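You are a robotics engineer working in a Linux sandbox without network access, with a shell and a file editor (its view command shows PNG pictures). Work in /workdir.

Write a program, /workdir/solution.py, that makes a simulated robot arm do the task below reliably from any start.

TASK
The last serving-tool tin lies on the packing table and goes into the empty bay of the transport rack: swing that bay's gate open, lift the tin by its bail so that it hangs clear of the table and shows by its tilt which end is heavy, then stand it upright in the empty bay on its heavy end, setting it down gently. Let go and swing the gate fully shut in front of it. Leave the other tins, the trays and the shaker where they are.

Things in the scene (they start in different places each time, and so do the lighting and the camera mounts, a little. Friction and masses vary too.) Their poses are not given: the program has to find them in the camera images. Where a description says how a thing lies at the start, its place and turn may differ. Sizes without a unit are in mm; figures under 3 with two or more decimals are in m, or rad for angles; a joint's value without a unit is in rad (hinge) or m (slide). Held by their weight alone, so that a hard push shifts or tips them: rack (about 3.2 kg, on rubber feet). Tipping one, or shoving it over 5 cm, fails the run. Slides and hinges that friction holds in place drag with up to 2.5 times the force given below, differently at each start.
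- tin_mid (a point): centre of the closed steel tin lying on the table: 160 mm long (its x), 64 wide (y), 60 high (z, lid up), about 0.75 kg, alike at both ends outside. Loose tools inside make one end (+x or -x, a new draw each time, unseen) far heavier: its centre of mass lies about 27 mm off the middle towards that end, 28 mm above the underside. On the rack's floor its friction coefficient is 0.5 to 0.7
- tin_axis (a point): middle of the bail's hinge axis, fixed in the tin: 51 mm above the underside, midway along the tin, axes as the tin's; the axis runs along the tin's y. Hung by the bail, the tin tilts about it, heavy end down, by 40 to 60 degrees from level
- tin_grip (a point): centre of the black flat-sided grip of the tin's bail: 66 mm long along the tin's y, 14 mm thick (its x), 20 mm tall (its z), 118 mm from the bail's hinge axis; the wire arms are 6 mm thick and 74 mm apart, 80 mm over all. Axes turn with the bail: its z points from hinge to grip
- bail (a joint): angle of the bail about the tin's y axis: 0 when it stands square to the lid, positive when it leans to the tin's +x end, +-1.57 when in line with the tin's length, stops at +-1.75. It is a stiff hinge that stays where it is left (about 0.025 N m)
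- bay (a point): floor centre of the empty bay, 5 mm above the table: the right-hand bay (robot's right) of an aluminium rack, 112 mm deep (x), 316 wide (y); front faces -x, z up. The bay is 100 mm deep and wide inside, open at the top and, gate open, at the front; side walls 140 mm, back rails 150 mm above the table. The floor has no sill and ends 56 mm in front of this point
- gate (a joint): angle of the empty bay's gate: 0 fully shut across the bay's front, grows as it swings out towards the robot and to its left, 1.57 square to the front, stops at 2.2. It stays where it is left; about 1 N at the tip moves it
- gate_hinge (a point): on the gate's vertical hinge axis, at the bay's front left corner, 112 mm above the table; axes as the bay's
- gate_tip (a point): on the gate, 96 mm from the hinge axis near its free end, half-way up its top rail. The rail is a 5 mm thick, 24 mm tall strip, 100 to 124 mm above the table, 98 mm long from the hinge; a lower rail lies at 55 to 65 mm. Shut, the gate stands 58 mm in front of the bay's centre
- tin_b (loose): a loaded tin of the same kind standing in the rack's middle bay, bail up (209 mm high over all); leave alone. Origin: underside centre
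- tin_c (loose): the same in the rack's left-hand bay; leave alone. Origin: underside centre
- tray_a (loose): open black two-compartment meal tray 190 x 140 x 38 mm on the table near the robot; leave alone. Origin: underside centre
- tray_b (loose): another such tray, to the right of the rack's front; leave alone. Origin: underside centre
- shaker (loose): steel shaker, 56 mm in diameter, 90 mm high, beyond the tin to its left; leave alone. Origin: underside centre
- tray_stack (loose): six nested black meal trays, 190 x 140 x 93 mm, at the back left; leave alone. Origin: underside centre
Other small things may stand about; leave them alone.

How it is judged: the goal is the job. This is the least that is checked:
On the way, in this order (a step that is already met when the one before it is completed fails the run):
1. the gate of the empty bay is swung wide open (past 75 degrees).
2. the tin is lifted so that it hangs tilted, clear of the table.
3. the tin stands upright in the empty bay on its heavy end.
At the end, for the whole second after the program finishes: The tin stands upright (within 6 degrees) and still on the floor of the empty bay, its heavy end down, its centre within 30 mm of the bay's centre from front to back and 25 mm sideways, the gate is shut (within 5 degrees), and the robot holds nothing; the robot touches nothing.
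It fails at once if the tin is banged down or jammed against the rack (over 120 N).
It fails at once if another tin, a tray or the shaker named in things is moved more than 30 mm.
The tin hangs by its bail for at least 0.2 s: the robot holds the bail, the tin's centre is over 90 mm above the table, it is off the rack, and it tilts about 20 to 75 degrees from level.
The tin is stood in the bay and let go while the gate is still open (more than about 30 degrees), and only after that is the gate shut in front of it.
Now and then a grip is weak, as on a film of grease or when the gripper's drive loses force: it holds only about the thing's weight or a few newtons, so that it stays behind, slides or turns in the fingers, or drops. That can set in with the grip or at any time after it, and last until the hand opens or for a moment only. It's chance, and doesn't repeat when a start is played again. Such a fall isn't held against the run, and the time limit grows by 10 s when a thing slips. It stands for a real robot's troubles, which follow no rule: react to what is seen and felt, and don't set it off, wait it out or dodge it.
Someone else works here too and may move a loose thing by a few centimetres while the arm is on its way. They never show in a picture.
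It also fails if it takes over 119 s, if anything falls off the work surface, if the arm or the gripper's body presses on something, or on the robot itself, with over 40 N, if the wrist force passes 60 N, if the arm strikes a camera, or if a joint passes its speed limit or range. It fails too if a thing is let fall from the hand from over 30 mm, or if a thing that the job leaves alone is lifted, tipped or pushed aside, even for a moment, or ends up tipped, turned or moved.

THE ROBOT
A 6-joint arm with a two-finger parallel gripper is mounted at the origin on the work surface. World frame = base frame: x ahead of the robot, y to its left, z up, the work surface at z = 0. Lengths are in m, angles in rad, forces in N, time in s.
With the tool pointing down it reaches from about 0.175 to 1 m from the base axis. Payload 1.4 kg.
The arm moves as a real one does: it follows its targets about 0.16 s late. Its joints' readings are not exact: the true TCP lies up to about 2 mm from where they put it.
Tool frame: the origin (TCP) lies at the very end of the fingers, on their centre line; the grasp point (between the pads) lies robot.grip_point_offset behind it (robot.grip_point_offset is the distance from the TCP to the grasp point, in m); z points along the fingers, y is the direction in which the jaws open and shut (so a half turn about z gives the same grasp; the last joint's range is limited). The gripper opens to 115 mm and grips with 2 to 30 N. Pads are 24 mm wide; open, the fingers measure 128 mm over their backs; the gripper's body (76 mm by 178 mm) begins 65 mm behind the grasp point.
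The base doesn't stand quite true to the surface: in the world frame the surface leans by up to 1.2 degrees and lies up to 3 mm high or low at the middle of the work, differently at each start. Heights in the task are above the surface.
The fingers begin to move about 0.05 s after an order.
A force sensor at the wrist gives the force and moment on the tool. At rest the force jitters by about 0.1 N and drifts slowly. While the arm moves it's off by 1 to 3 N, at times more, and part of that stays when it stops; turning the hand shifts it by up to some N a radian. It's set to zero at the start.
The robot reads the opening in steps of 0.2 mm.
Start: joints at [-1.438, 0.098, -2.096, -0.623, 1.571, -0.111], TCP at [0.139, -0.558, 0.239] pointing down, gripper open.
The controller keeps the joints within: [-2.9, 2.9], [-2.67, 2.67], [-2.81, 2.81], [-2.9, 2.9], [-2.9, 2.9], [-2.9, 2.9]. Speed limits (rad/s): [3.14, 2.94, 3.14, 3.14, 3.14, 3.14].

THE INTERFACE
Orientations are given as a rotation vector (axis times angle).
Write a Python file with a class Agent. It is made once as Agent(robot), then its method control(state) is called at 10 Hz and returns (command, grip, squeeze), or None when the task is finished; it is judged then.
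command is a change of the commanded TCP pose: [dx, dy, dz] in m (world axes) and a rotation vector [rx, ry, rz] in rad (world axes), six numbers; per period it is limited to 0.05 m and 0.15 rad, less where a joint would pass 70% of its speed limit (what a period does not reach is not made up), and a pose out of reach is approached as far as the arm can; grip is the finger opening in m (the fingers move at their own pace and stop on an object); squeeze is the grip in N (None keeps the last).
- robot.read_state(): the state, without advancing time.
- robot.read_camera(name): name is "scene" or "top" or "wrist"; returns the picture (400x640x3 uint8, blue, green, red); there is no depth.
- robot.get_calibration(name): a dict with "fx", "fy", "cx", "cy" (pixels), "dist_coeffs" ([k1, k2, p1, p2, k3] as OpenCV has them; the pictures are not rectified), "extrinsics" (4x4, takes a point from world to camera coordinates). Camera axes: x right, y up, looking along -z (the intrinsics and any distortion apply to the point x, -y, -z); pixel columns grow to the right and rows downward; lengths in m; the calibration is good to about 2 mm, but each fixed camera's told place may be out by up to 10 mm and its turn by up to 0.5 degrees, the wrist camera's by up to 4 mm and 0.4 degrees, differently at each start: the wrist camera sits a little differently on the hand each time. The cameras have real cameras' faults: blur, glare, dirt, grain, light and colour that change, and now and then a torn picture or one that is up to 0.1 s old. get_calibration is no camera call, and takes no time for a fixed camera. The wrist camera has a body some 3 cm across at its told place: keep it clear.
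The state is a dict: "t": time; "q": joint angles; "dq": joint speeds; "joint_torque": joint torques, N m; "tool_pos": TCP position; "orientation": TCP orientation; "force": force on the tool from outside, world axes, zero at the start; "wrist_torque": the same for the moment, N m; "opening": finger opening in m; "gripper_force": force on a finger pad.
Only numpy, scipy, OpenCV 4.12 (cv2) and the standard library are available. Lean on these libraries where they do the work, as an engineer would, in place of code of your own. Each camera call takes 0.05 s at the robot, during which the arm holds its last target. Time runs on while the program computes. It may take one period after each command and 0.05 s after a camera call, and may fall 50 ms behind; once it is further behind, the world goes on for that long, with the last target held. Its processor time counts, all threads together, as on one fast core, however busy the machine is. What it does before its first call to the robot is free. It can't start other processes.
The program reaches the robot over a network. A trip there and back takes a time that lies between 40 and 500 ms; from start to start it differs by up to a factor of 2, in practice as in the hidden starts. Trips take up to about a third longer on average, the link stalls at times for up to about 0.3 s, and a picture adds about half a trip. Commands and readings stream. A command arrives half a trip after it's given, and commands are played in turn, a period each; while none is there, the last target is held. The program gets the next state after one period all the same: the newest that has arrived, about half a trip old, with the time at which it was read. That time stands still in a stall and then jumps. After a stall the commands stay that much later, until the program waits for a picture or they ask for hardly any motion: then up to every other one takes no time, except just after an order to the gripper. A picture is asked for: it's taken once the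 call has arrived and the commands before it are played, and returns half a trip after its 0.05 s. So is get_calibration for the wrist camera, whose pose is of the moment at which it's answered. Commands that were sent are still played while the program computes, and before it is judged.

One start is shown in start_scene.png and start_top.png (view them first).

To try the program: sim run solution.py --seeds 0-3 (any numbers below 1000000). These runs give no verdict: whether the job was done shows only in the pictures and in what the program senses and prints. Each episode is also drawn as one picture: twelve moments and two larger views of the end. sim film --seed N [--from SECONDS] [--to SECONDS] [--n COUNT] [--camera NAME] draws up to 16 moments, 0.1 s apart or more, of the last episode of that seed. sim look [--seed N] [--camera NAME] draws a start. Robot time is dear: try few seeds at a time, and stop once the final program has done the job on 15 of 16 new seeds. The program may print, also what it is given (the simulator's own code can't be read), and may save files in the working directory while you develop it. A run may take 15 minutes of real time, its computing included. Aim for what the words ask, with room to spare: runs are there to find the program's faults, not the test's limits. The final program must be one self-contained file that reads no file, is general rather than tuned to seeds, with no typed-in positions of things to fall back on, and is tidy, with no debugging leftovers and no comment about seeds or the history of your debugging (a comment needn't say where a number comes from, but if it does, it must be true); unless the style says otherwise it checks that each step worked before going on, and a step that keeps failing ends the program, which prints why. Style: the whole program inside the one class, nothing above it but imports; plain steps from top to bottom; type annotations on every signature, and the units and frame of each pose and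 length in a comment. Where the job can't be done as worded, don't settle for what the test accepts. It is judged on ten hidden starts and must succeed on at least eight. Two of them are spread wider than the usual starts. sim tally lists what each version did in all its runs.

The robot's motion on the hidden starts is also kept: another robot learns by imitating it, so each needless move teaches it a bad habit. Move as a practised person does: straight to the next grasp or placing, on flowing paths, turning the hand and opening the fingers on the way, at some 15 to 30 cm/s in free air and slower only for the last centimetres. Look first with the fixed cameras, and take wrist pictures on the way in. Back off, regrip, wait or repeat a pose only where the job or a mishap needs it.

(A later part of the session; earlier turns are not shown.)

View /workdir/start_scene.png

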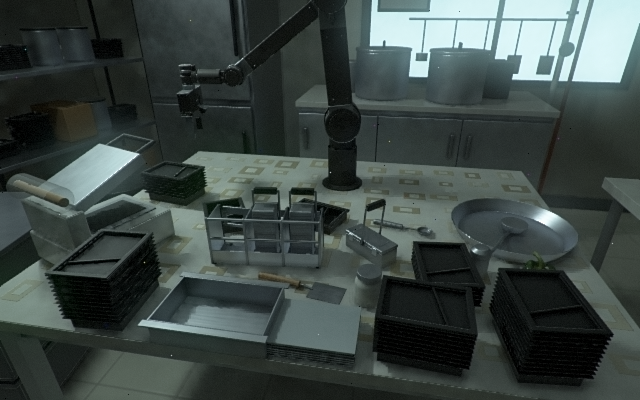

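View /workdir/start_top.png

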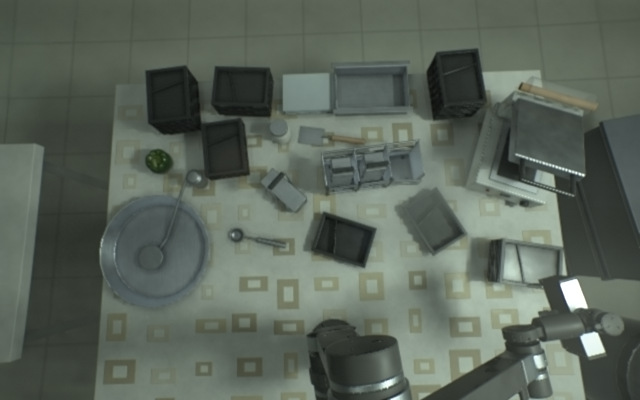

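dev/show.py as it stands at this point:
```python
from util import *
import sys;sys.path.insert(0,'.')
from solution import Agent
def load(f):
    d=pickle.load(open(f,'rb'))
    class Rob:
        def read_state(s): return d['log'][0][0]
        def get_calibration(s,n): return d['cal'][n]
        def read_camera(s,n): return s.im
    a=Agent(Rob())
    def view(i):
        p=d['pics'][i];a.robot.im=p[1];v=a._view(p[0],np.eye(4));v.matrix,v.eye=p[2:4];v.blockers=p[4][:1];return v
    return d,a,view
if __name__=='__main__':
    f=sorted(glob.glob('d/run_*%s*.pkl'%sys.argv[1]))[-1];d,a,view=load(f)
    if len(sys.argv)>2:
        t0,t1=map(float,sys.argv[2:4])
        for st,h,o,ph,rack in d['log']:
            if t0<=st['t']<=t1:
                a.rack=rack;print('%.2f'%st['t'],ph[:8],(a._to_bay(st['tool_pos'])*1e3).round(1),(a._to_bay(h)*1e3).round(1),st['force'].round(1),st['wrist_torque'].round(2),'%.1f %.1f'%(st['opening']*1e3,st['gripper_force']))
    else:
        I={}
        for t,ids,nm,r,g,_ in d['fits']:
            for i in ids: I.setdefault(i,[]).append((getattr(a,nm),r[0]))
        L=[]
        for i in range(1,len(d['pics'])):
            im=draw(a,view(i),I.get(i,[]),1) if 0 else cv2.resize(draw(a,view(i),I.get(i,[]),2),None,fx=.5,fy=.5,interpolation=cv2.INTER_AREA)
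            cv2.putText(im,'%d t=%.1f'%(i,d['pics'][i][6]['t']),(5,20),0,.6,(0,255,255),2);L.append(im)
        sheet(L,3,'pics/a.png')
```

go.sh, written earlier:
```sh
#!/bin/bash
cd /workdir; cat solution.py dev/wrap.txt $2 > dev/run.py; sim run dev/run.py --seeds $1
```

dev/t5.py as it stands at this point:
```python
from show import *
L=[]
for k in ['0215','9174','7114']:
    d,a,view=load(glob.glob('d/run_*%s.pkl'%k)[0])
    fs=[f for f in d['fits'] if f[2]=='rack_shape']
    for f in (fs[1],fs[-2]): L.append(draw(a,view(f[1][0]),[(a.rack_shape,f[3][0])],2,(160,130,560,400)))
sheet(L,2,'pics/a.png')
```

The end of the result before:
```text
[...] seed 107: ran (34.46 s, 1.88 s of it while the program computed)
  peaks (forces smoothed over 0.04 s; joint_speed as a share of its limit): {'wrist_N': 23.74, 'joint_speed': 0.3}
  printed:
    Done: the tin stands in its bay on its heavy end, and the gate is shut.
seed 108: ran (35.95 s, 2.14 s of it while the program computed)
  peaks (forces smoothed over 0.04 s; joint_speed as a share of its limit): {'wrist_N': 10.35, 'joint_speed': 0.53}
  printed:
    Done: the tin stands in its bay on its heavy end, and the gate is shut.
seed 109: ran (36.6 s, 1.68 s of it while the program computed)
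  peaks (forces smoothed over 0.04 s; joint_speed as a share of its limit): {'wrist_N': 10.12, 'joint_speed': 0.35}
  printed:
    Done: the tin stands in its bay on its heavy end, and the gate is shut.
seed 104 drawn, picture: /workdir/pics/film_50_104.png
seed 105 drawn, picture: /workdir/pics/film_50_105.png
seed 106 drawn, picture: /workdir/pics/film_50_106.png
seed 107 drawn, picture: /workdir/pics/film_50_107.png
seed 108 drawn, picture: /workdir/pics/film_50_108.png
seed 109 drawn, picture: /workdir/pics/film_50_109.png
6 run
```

```bash
cd /workdir && cat > dev/ends.py <<'E'
import cv2,sys,numpy as np
ims=[cv2.resize(cv2.imread(f)[675:],None,fx=.75,fy=.75,interpolation=cv2.INTER_AREA) for f in sys.argv[1:]]
for i,f in zip(ims,sys.argv[1:]): cv2.putText(i,f[-7:-4],(10,40),0,1,(0,0,255),2)
cv2.imwrite('pics/a.png',np.vstack([np.hstack(ims[i:i+2]) for i in range(0,len(ims),2)]))
E
python3 dev/ends.py pics/film_50_10*.png
```

View /workdir/pics/a.png

View /workdir/pics/film_50_107.png

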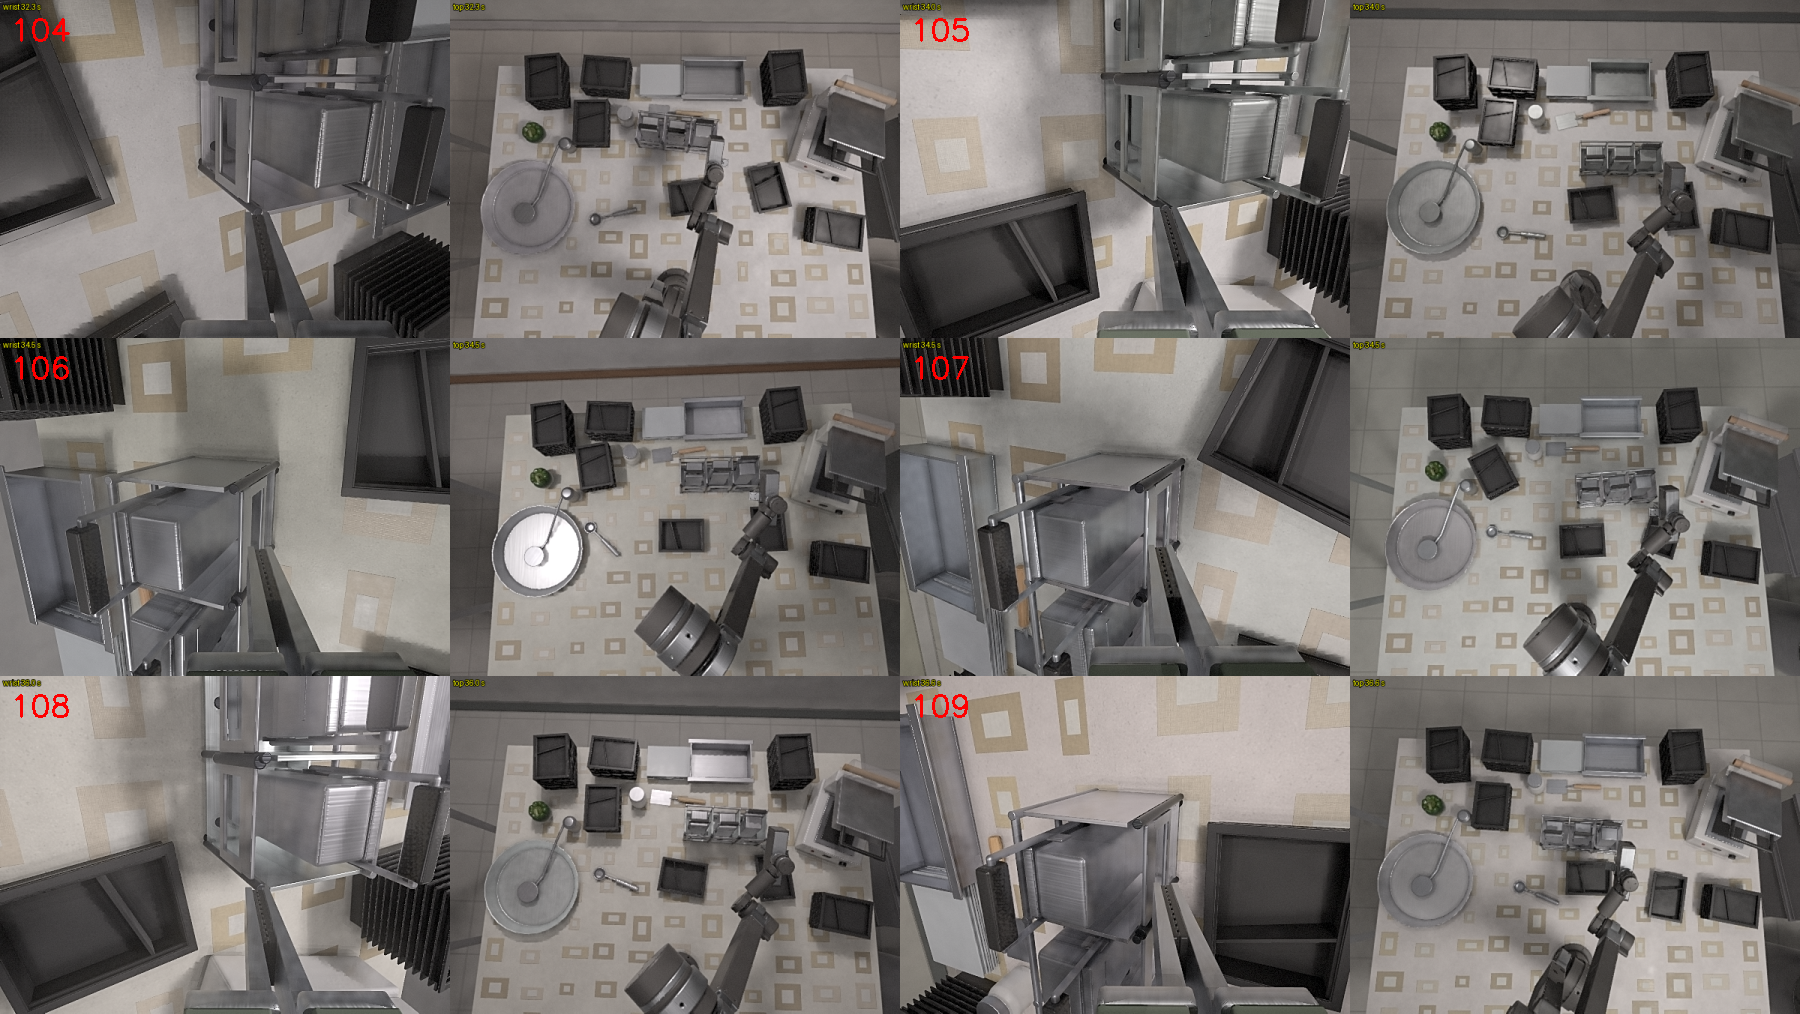

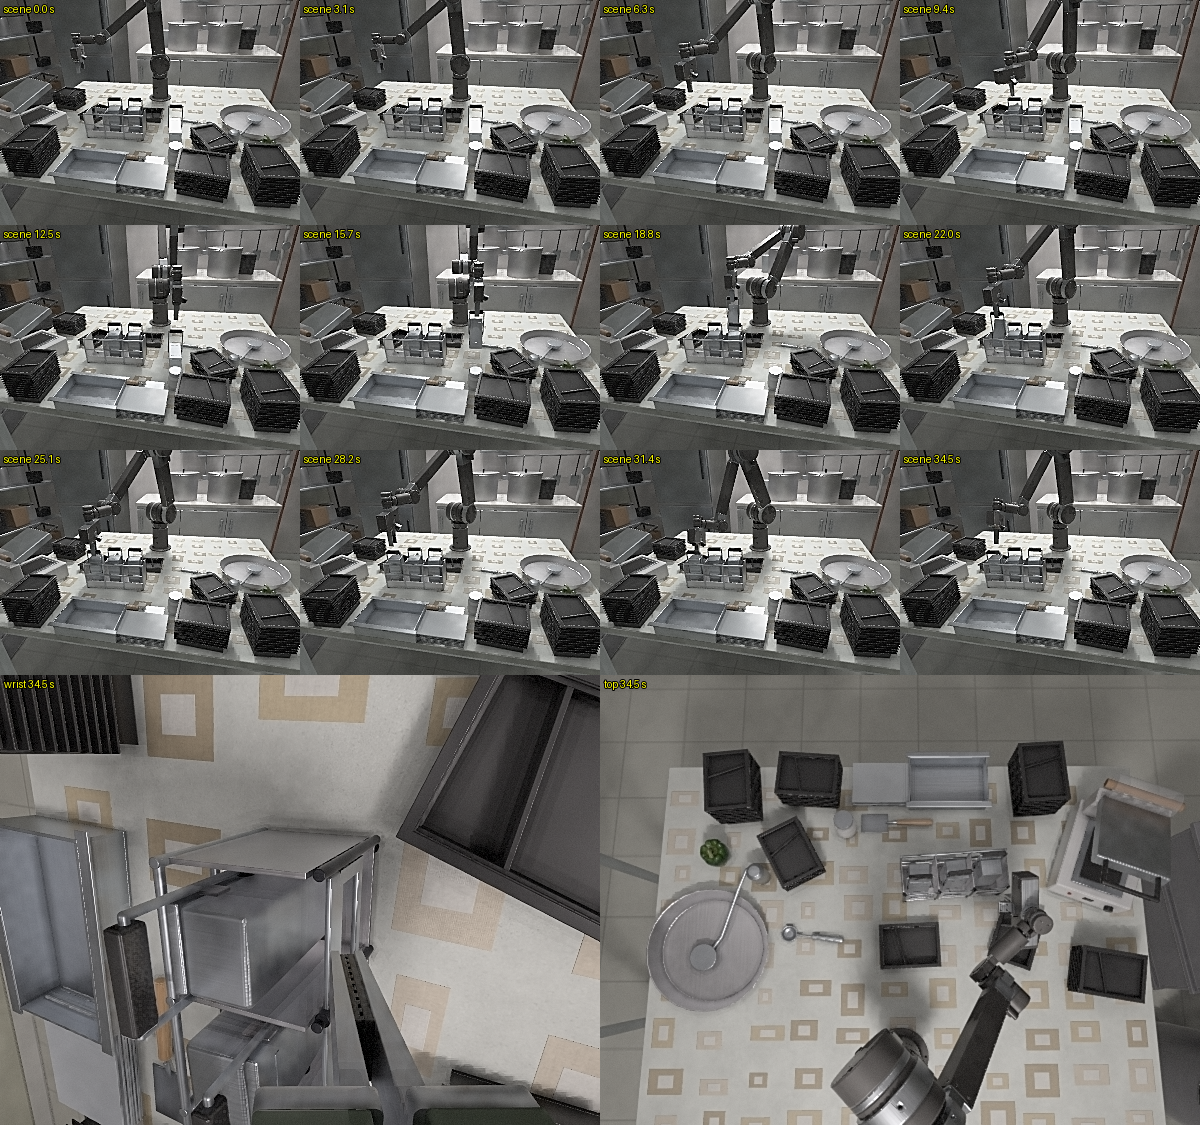

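```bash
cd /workdir && dev/go.sh 107 | grep -v rough_
```

```text
seed 107: ran (34.43 s, 1.82 s of it while the program computed)
  peaks (forces smoothed over 0.04 s; joint_speed as a share of its limit): {'wrist_N': 9.49, 'joint_speed': 0.3}
  printed:
    0.1 fingers [-0.001   0.0023 -0.      0.1151] [0.6  0.66]
    5.7 rack_shape [ 0.559  -0.2653 -0.0003  0.0909 -0.0094 -0.      0.2602] [0.58 0.63]
    9.2 rack_shape [ 0.5587 -0.2642 -0.0001  0.0862 -0.0089  0.0012  1.8525] [0.51 0.45]
    12.1 tin_shape [ 0.5088  0.1596  0.0447  0.1354  0.0038  0.0006 -0.0937] [0.54 0.56]
    16.3 tin_shape [ 0.5088  0.1596  0.1571  0.1347 -0.0075  1.0003 -0.0024] [0.52 0.46]
    20.7 tin_shape [ 0.434  -0.2723  0.1597  0.088   0.0009  0.9941 -0.0024] [0.57 0.38]
    20.7 rack_shape [ 0.5596 -0.2638  0.0003  0.089  -0.0062  0.0008  1.8346] [0.46 0.65]
    27.6 tin_shape [ 0.5769 -0.2682  0.0833  0.0957 -0.0072  1.6301  0.0773] [0.57 0.71]
    27.6 rack_shape [ 0.56   -0.2668 -0.0002  0.0886 -0.0068 -0.0006  1.8421] [0.62 0.59]
    32.9 rack_shape [ 0.5582 -0.2664  0.0005  0.0887 -0.0137  0.0011 -0.0022] [0.57 0.59]
    Done: the tin stands in its bay on its heavy end, and the gate is shut.
    /workdir/d/run_225505266.pkl
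    {'open_': 5.4, 'grasp': 2.4, 'lift_': 7.8, 'carry': 8.5, 'stand': 8.4, 'relea': 6.0, 'shut_': 10.0, '': 0.5} maxq6 1.64
seed 107 drawn, picture: /workdir/pics/film_51_107.png
1 run
```

```bash
cd /workdir && sim run solution.py --seeds 110-115 && python3 dev/ends.py $(ls -t pics/film_*_11[0-5].png | head -6 | sort)
```

View /workdir/pics/a.png

```text
seed 110: ran (33.8 s, 1.82 s of it while the program computed)
  peaks (forces smoothed over 0.04 s; joint_speed as a share of its limit): {'wrist_N': 8.57, 'joint_speed': 0.3}
  printed:
    Done: the tin stands in its bay on its heavy end, and the gate is shut.
seed 111: ran (32.94 s, 1.28 s of it while the program computed)
  peaks (forces smoothed over 0.04 s; joint_speed as a share of its limit): {'wrist_N': 9.01, 'joint_speed': 0.43}
  printed:
    Done: the tin stands in its bay on its heavy end, and the gate is shut.
seed 112: ran (34.37 s, 1.82 s of it while the program computed)
  peaks (forces smoothed over 0.04 s; joint_speed as a share of its limit): {'wrist_N': 9.67, 'joint_speed': 0.35}
  printed:
    Done: the tin stands in its bay on its heavy end, and the gate is shut.
seed 113: ran (33.8 s, 1.97 s of it while the program computed)
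  peaks (forces smoothed over 0.04 s; joint_speed as a share of its limit): {'wrist_N': 8.23, 'joint_speed': 0.52}
  printed:
    Done: the tin stands in its bay on its heavy end, and the gate is shut.
seed 114: ran (34.84 s, 1.72 s of it while the program computed)
  peaks (forces smoothed over 0.04 s; joint_speed as a share of its limit): {'wrist_N': 11.03, 'joint_speed': 0.55}
  printed:
    Done: the tin stands in its bay on its heavy end, and the gate is shut.
seed 115: ran (34.08 s, 1.76 s of it while the program computed)
  peaks (forces smoothed over 0.04 s; joint_speed as a share of its limit): {'wrist_N': 8.48, 'joint_speed': 0.39}
  printed:
    Done: the tin stands in its bay on its heavy end, and the gate is shut.
seed 110 drawn, picture: /workdir/pics/film_57_110.png
seed 111 drawn, picture: /workdir/pics/film_57_111.png
seed 112 drawn, picture: /workdir/pics/film_57_112.png
seed 113 drawn, picture: /workdir/pics/film_57_113.png
seed 114 drawn, picture: /workdir/pics/film_57_114.png
seed 115 drawn, picture: /workdir/pics/film_57_115.png
6 run
```

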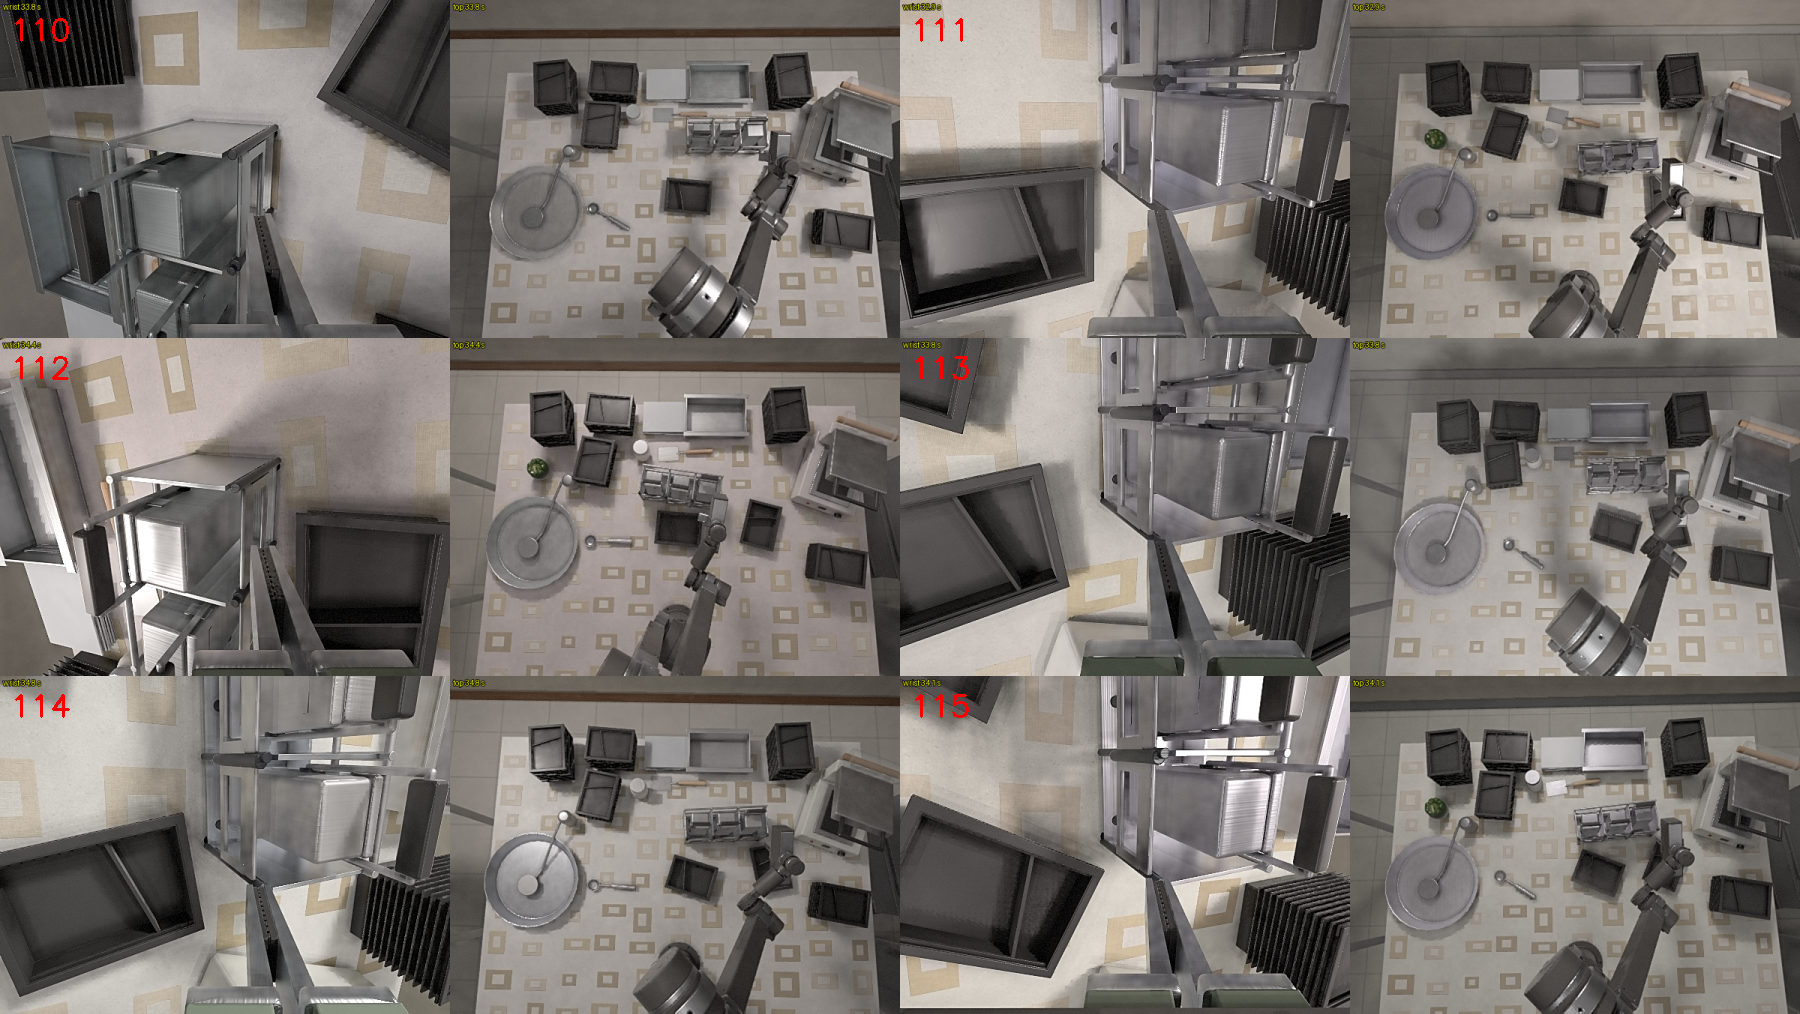

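```bash
cd /workdir && sim tally | tail -40; grep -n -i "seed\|debug\|open(\|pickle" solution.py; wc -l solution.py
```

```text
versions 1-1: 6 runs
version 2, dev/survey.py: 4 runs, on seeds 6-9; peak wrist force 1 N, highest fall 0 mm, largest shift of a thing to be left alone 0 mm
version 3, dev/run.py: 2 runs, on seeds 0-1; peak wrist force 26 N, highest fall 1 mm, largest shift of a thing to be left alone 480 mm
version 4, dev/run.py: 8 runs, on seeds 2-9; peak wrist force 13 N, highest fall 1 mm, largest shift of a thing to be left alone 669 mm
version 5, dev/run.py: 4 runs, on seeds 10-13; peak wrist force 8 N, highest fall 62 mm, largest shift of a thing to be left alone 658 mm
version 6, dev/run.py: 4 runs, on seeds 11-14; peak wrist force 9 N, highest fall 56 mm, largest shift of a thing to be left alone 576 mm
version 7, dev/run.py: 4 runs, on seeds 11-14; peak wrist force 10 N, highest fall 38 mm, largest shift of a thing to be left alone 497 mm
version 8, dev/run.py: 4 runs, on seeds 12-15; peak wrist force 11 N, highest fall 32 mm, largest shift of a thing to be left alone 566 mm
version 9, dev/run.py: 2 runs, on seeds 16-17; peak wrist force 11 N, highest fall 56 mm, largest shift of a thing to be left alone 600 mm
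version 10, dev/run.py: 1 runs, on seeds 17; peak wrist force 11 N, highest fall 53 mm, largest shift of a thing to be left alone 516 mm
version 11, dev/run.py: 1 runs, on seeds 17; peak wrist force 11 N, highest fall 48 mm, largest shift of a thing to be left alone 516 mm
version 12, solution.py as it stands: 16 runs, on seeds 100-115; peak wrist force 24 N, highest fall 1 mm, largest shift of a thing to be left alone 611 mm
version 13, dev/run.py: 1 runs, on seeds 107; peak wrist force 10 N, highest fall 1 mm, largest shift of a thing to be left alone 448 mm
981 solution.py
```

```bash
cd /workdir && sim tally | head -12; sim --help 2>&1 | head -30; sim film --seed 107 --from 0 --to 34.4 --n 2 --camera top; cat > dev/travel.py <<'E'
from show import *
for f in sorted(glob.glob('d/run_*.pkl')):
    d=pickle.load(open(f,'rb'))
    t=[x[3][0] for x in d['fits'] if x[2]=='tin_shape' and x[3][1][0]>.33 and np.linalg.norm(x[3][0][:2])>.2]
    if len(t)<2: continue
    s,e=t[0],t[-1]
    print(f[-13:-4],np.round(s[:4],3),np.round(e[:3],3),'hinge travel',round(1e3*np.linalg.norm(e[:3]-s[:3])),'max',round(1e3*max(np.linalg.norm(x[:3]-s[:3]) for x in t)))
E
python3 dev/travel.py
```

```text
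versions 1-1: 6 runs
version 2, dev/survey.py: 4 runs, on seeds 6-9; peak wrist force 1 N, highest fall 0 mm, largest shift of a thing to be left alone 0 mm
version 3, dev/run.py: 2 runs, on seeds 0-1; peak wrist force 26 N, highest fall 1 mm, largest shift of a thing to be left alone 480 mm
version 4, dev/run.py: 8 runs, on seeds 2-9; peak wrist force 13 N, highest fall 1 mm, largest shift of a thing to be left alone 669 mm
version 5, dev/run.py: 4 runs, on seeds 10-13; peak wrist force 8 N, highest fall 62 mm, largest shift of a thing to be left alone 658 mm
version 6, dev/run.py: 4 runs, on seeds 11-14; peak wrist force 9 N, highest fall 56 mm, largest shift of a thing to be left alone 576 mm
version 7, dev/run.py: 4 runs, on seeds 11-14; peak wrist force 10 N, highest fall 38 mm, largest shift of a thing to be left alone 497 mm
version 8, dev/run.py: 4 runs, on seeds 12-15; peak wrist force 11 N, highest fall 32 mm, largest shift of a thing to be left alone 566 mm
version 9, dev/run.py: 2 runs, on seeds 16-17; peak wrist force 11 N, highest fall 56 mm, largest shift of a thing to be left alone 600 mm
version 10, dev/run.py: 1 runs, on seeds 17; peak wrist force 11 N, highest fall 53 mm, largest shift of a thing to be left alone 516 mm
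version 11, dev/run.py: 1 runs, on seeds 17; peak wrist force 11 N, highest fall 48 mm, largest shift of a thing to be left alone 516 mm
version 12, solution.py as it stands: 16 runs, on seeds 100-115; peak wrist force 24 N, highest fall 1 mm, largest shift of a thing to be left alone 611 mm
usage: sim [-h] {run,look,film,tally} ...

positional arguments:
  {run,look,film,tally}

options:
  -h, --help            show this help message and exit
picture: /workdir/pics/part_1_107.png
223897322 [0.532 0.208 0.048 0.145] [ 0.639 -0.146  0.081] hinge travel 371 max 394
223897416 [0.528 0.26  0.05  2.274] [ 0.572 -0.17   0.082] hinge travel 433 max 435
224108673 [ 0.491  0.179  0.048 -0.261] [ 0.631 -0.182  0.076] hinge travel 388 max 388
224109140 [ 0.508  0.203  0.043 -0.237] [ 0.66  -0.158  0.082] hinge travel 393 max 393
224109174 [ 0.376  0.278  0.051 -0.151] [ 0.638 -0.057  0.08 ] hinge travel 426 max 426
224110215 [0.481 0.296 0.045 1.945] [ 0.64  -0.129  0.083] hinge travel 456 max 456
224134968 [0.395 0.272 0.046 1.381] [ 0.665 -0.255  0.082] hinge travel 594 max 594
224135453 [0.475 0.275 0.048 1.217] [ 0.656 -0.32   0.082] hinge travel 623 max 623
224136582 [0.383 0.271 0.045 0.099] [ 0.589 -0.214  0.084] hinge travel 529 max 529
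224137114 [0.4   0.259 0.045 2.211] [ 0.645 -0.15   0.082] hinge travel 479 max 479
224203288 [0.463 0.295 0.047 2.587] [ 0.656 -0.177  0.078] hinge travel 511 max 511
224211053 [0.412 0.225 0.051 2.578] [ 0.637 -0.342  0.079] hinge travel 610 max 610
224212530 [0.456 0.224 0.041 2.701] [ 0.618 -0.16   0.088] hinge travel 419 max 419
224228480 [0.521 0.124 0.044 1.857] [ 0.37  -0.006  0.104] hinge travel 208 max 224
224478427 [0.456 0.224 0.041 2.701] [ 0.432 -0.027  0.072] hinge travel 254 max 263
224479922 [0.463 0.296 0.047 2.587] [ 0.652 -0.17   0.079] hinge travel 503 max 503
224480780 [0.451 0.283 0.047 2.124] [ 0.648 -0.181  0.086] hinge travel 506 max 506
224509200 [0.521 0.124 0.044 1.857] [ 0.242 -0.272  0.045] hinge travel 484 max 503
224603785 [0.456 0.224 0.041 2.701] [ 0.561 -0.01   0.07 ] hinge travel 257 max 257
224606705 [0.451 0.283 0.046 2.123] [ 0.339 -0.167  0.01 ] hinge travel 465 max 465
224635490 [0.521 0.124 0.043 1.857] [ 0.575 -0.288  0.081] hinge travel 418 max 444
224652404 [0.463 0.296 0.047 2.586] [0.321 0.06  0.034] hinge travel 276 max 340
225077528 [0.412 0.255 0.044 1.085] [ 0.605 -0.042  0.084] hinge travel 356 max 356
225084855 [0.463 0.295 0.047 2.588] [ 0.654 -0.174  0.074] hinge travel 507 max 507
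225106322 [0.451 0.283 0.047 2.123] [ 0.645 -0.186  0.087] hinge travel 509 max 509
225116680 [0.456 0.224 0.041 2.7  ] [ 0.625 -0.17   0.084] hinge travel 431 max 431
225222737 [0.416 0.326 0.048 2.932] [ 0.556 -0.276  0.09 ] hinge travel 620 max 620
225226798 [0.424 0.262 0.049 1.313] [ 0.623 -0.163  0.081] hinge travel 471 max 518
225296183 [0.424 0.262 0.049 1.315] [ 0.625 -0.166  0.081] hinge travel 474 max 518
225345009 [0.424 0.262 0.049 1.313] [ 0.624 -0.166  0.081] hinge travel 473 max 473
225505266 [0.509 0.16  0.045 0.135] [ 0.577 -0.268  0.083] hinge travel 435 max 453
```

View /workdir/pics/part_1_107.png

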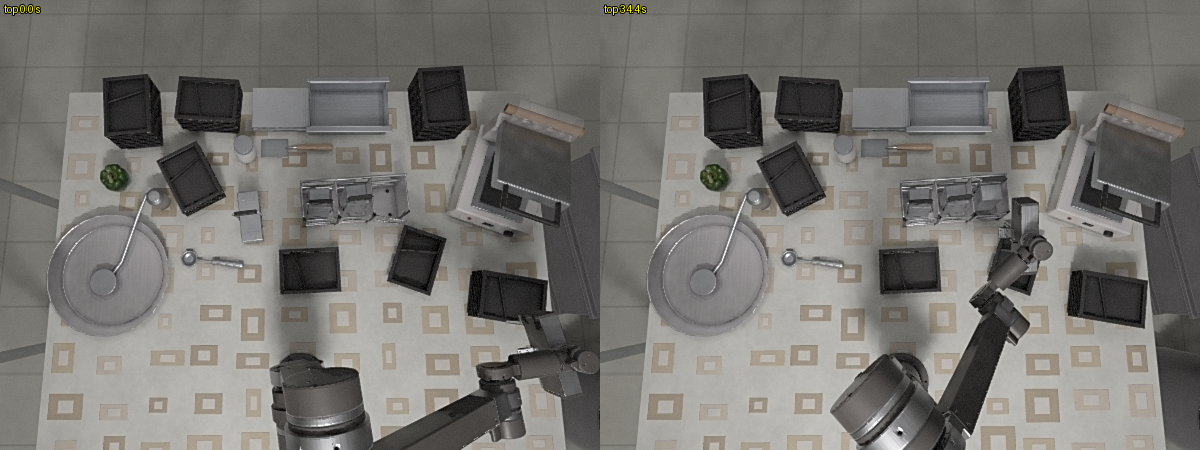

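```bash
cd /workdir && for s in $(seq 100 115); do sim film --seed $s --from 0 --to 60 --n 2 --camera top; done | awk '{print $2}' > /tmp/films; python3 - <<'E'
import cv2,numpy as np
out=[]
for f in open('/tmp/films').read().split():
    im=cv2.imread(f);w=im.shape[1]//2
    a,b=[cv2.cvtColor(x,cv2.COLOR_BGR2GRAY).astype(np.float32) for x in (im[:,:w],im[:,w:])]
    b*=np.median(a)/np.median(b)
    o=np.clip(np.dstack([b,b,a])*1.3,0,255).astype(np.uint8)[50:350,40:590]
    o=np.ascontiguousarray(o);cv2.putText(o,f[-7:-4],(5,25),0,.8,(0,255,255),2);out.append(o)
for k in (0,1): cv2.imwrite(f'pics/diff{k}.png',np.vstack([np.hstack(out[8*k+i:8*k+i+2]) for i in range(0,8,2)]))
E
```

View /workdir/pics/diff0.png

View /workdir/pics/diff1.png

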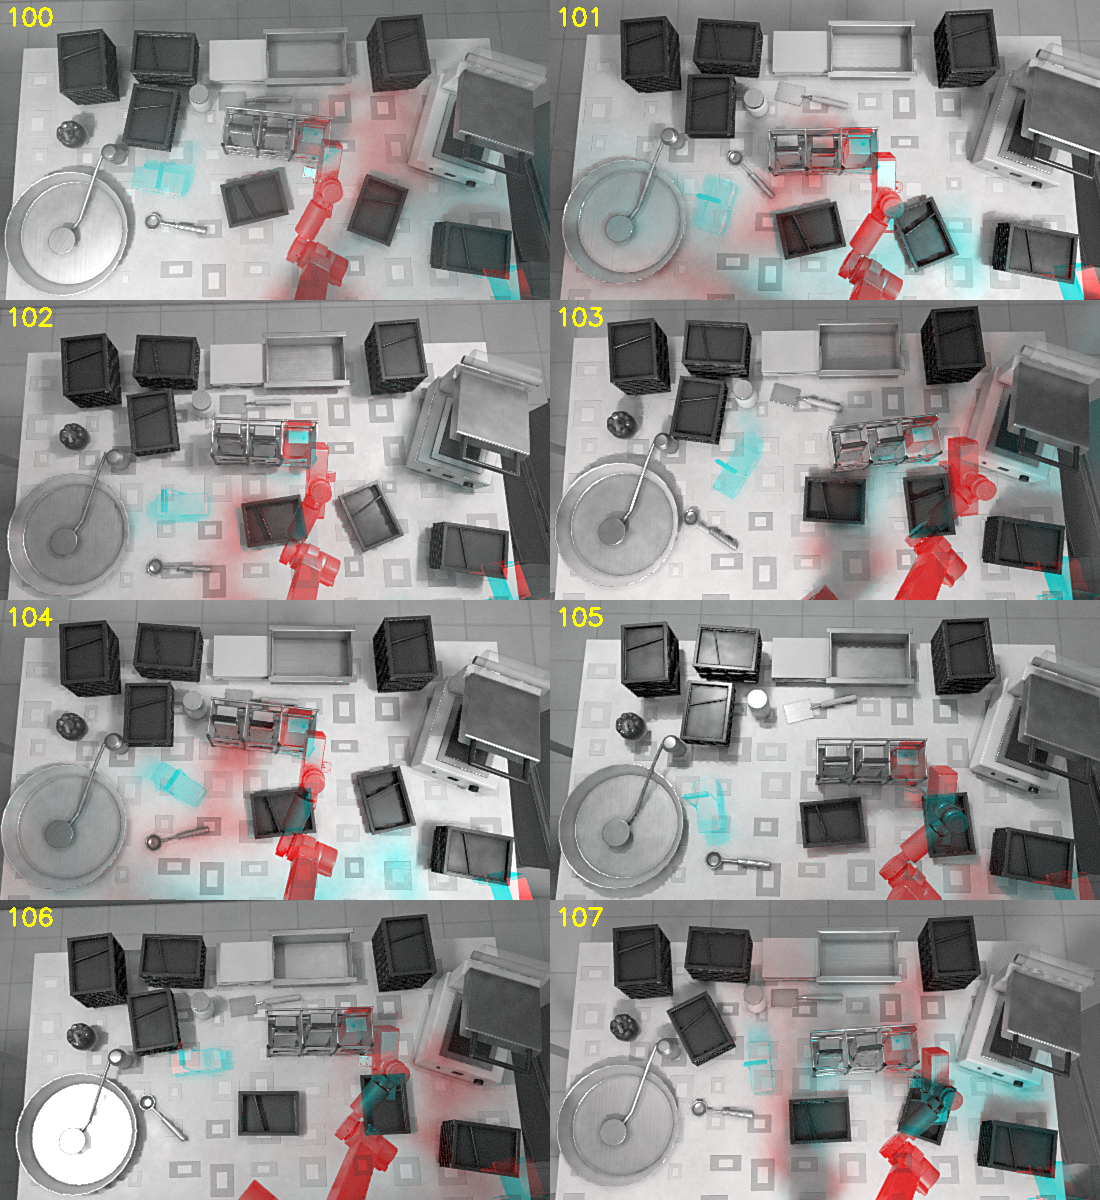

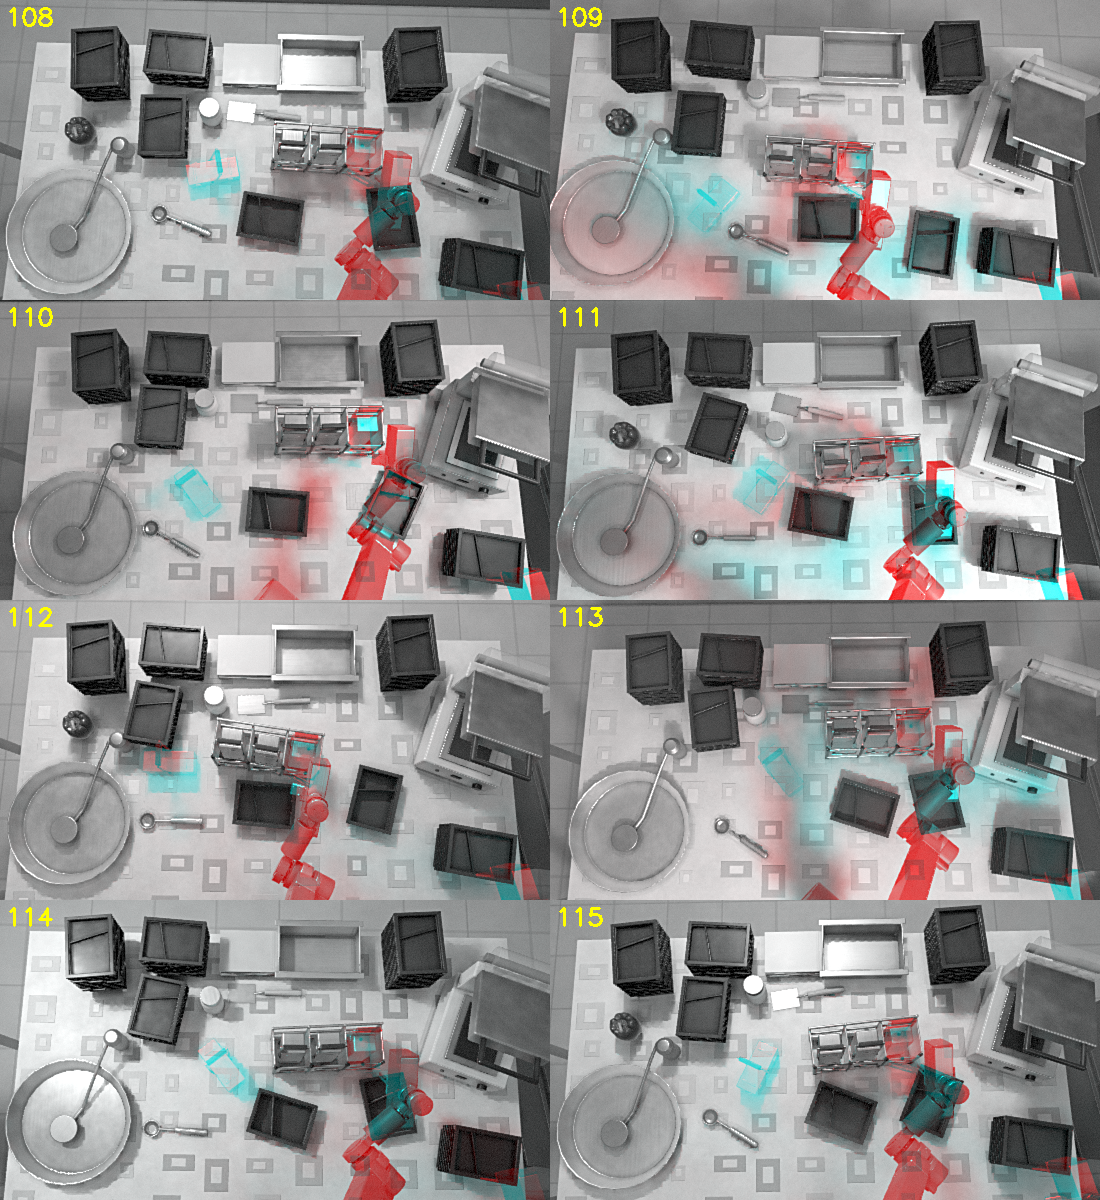

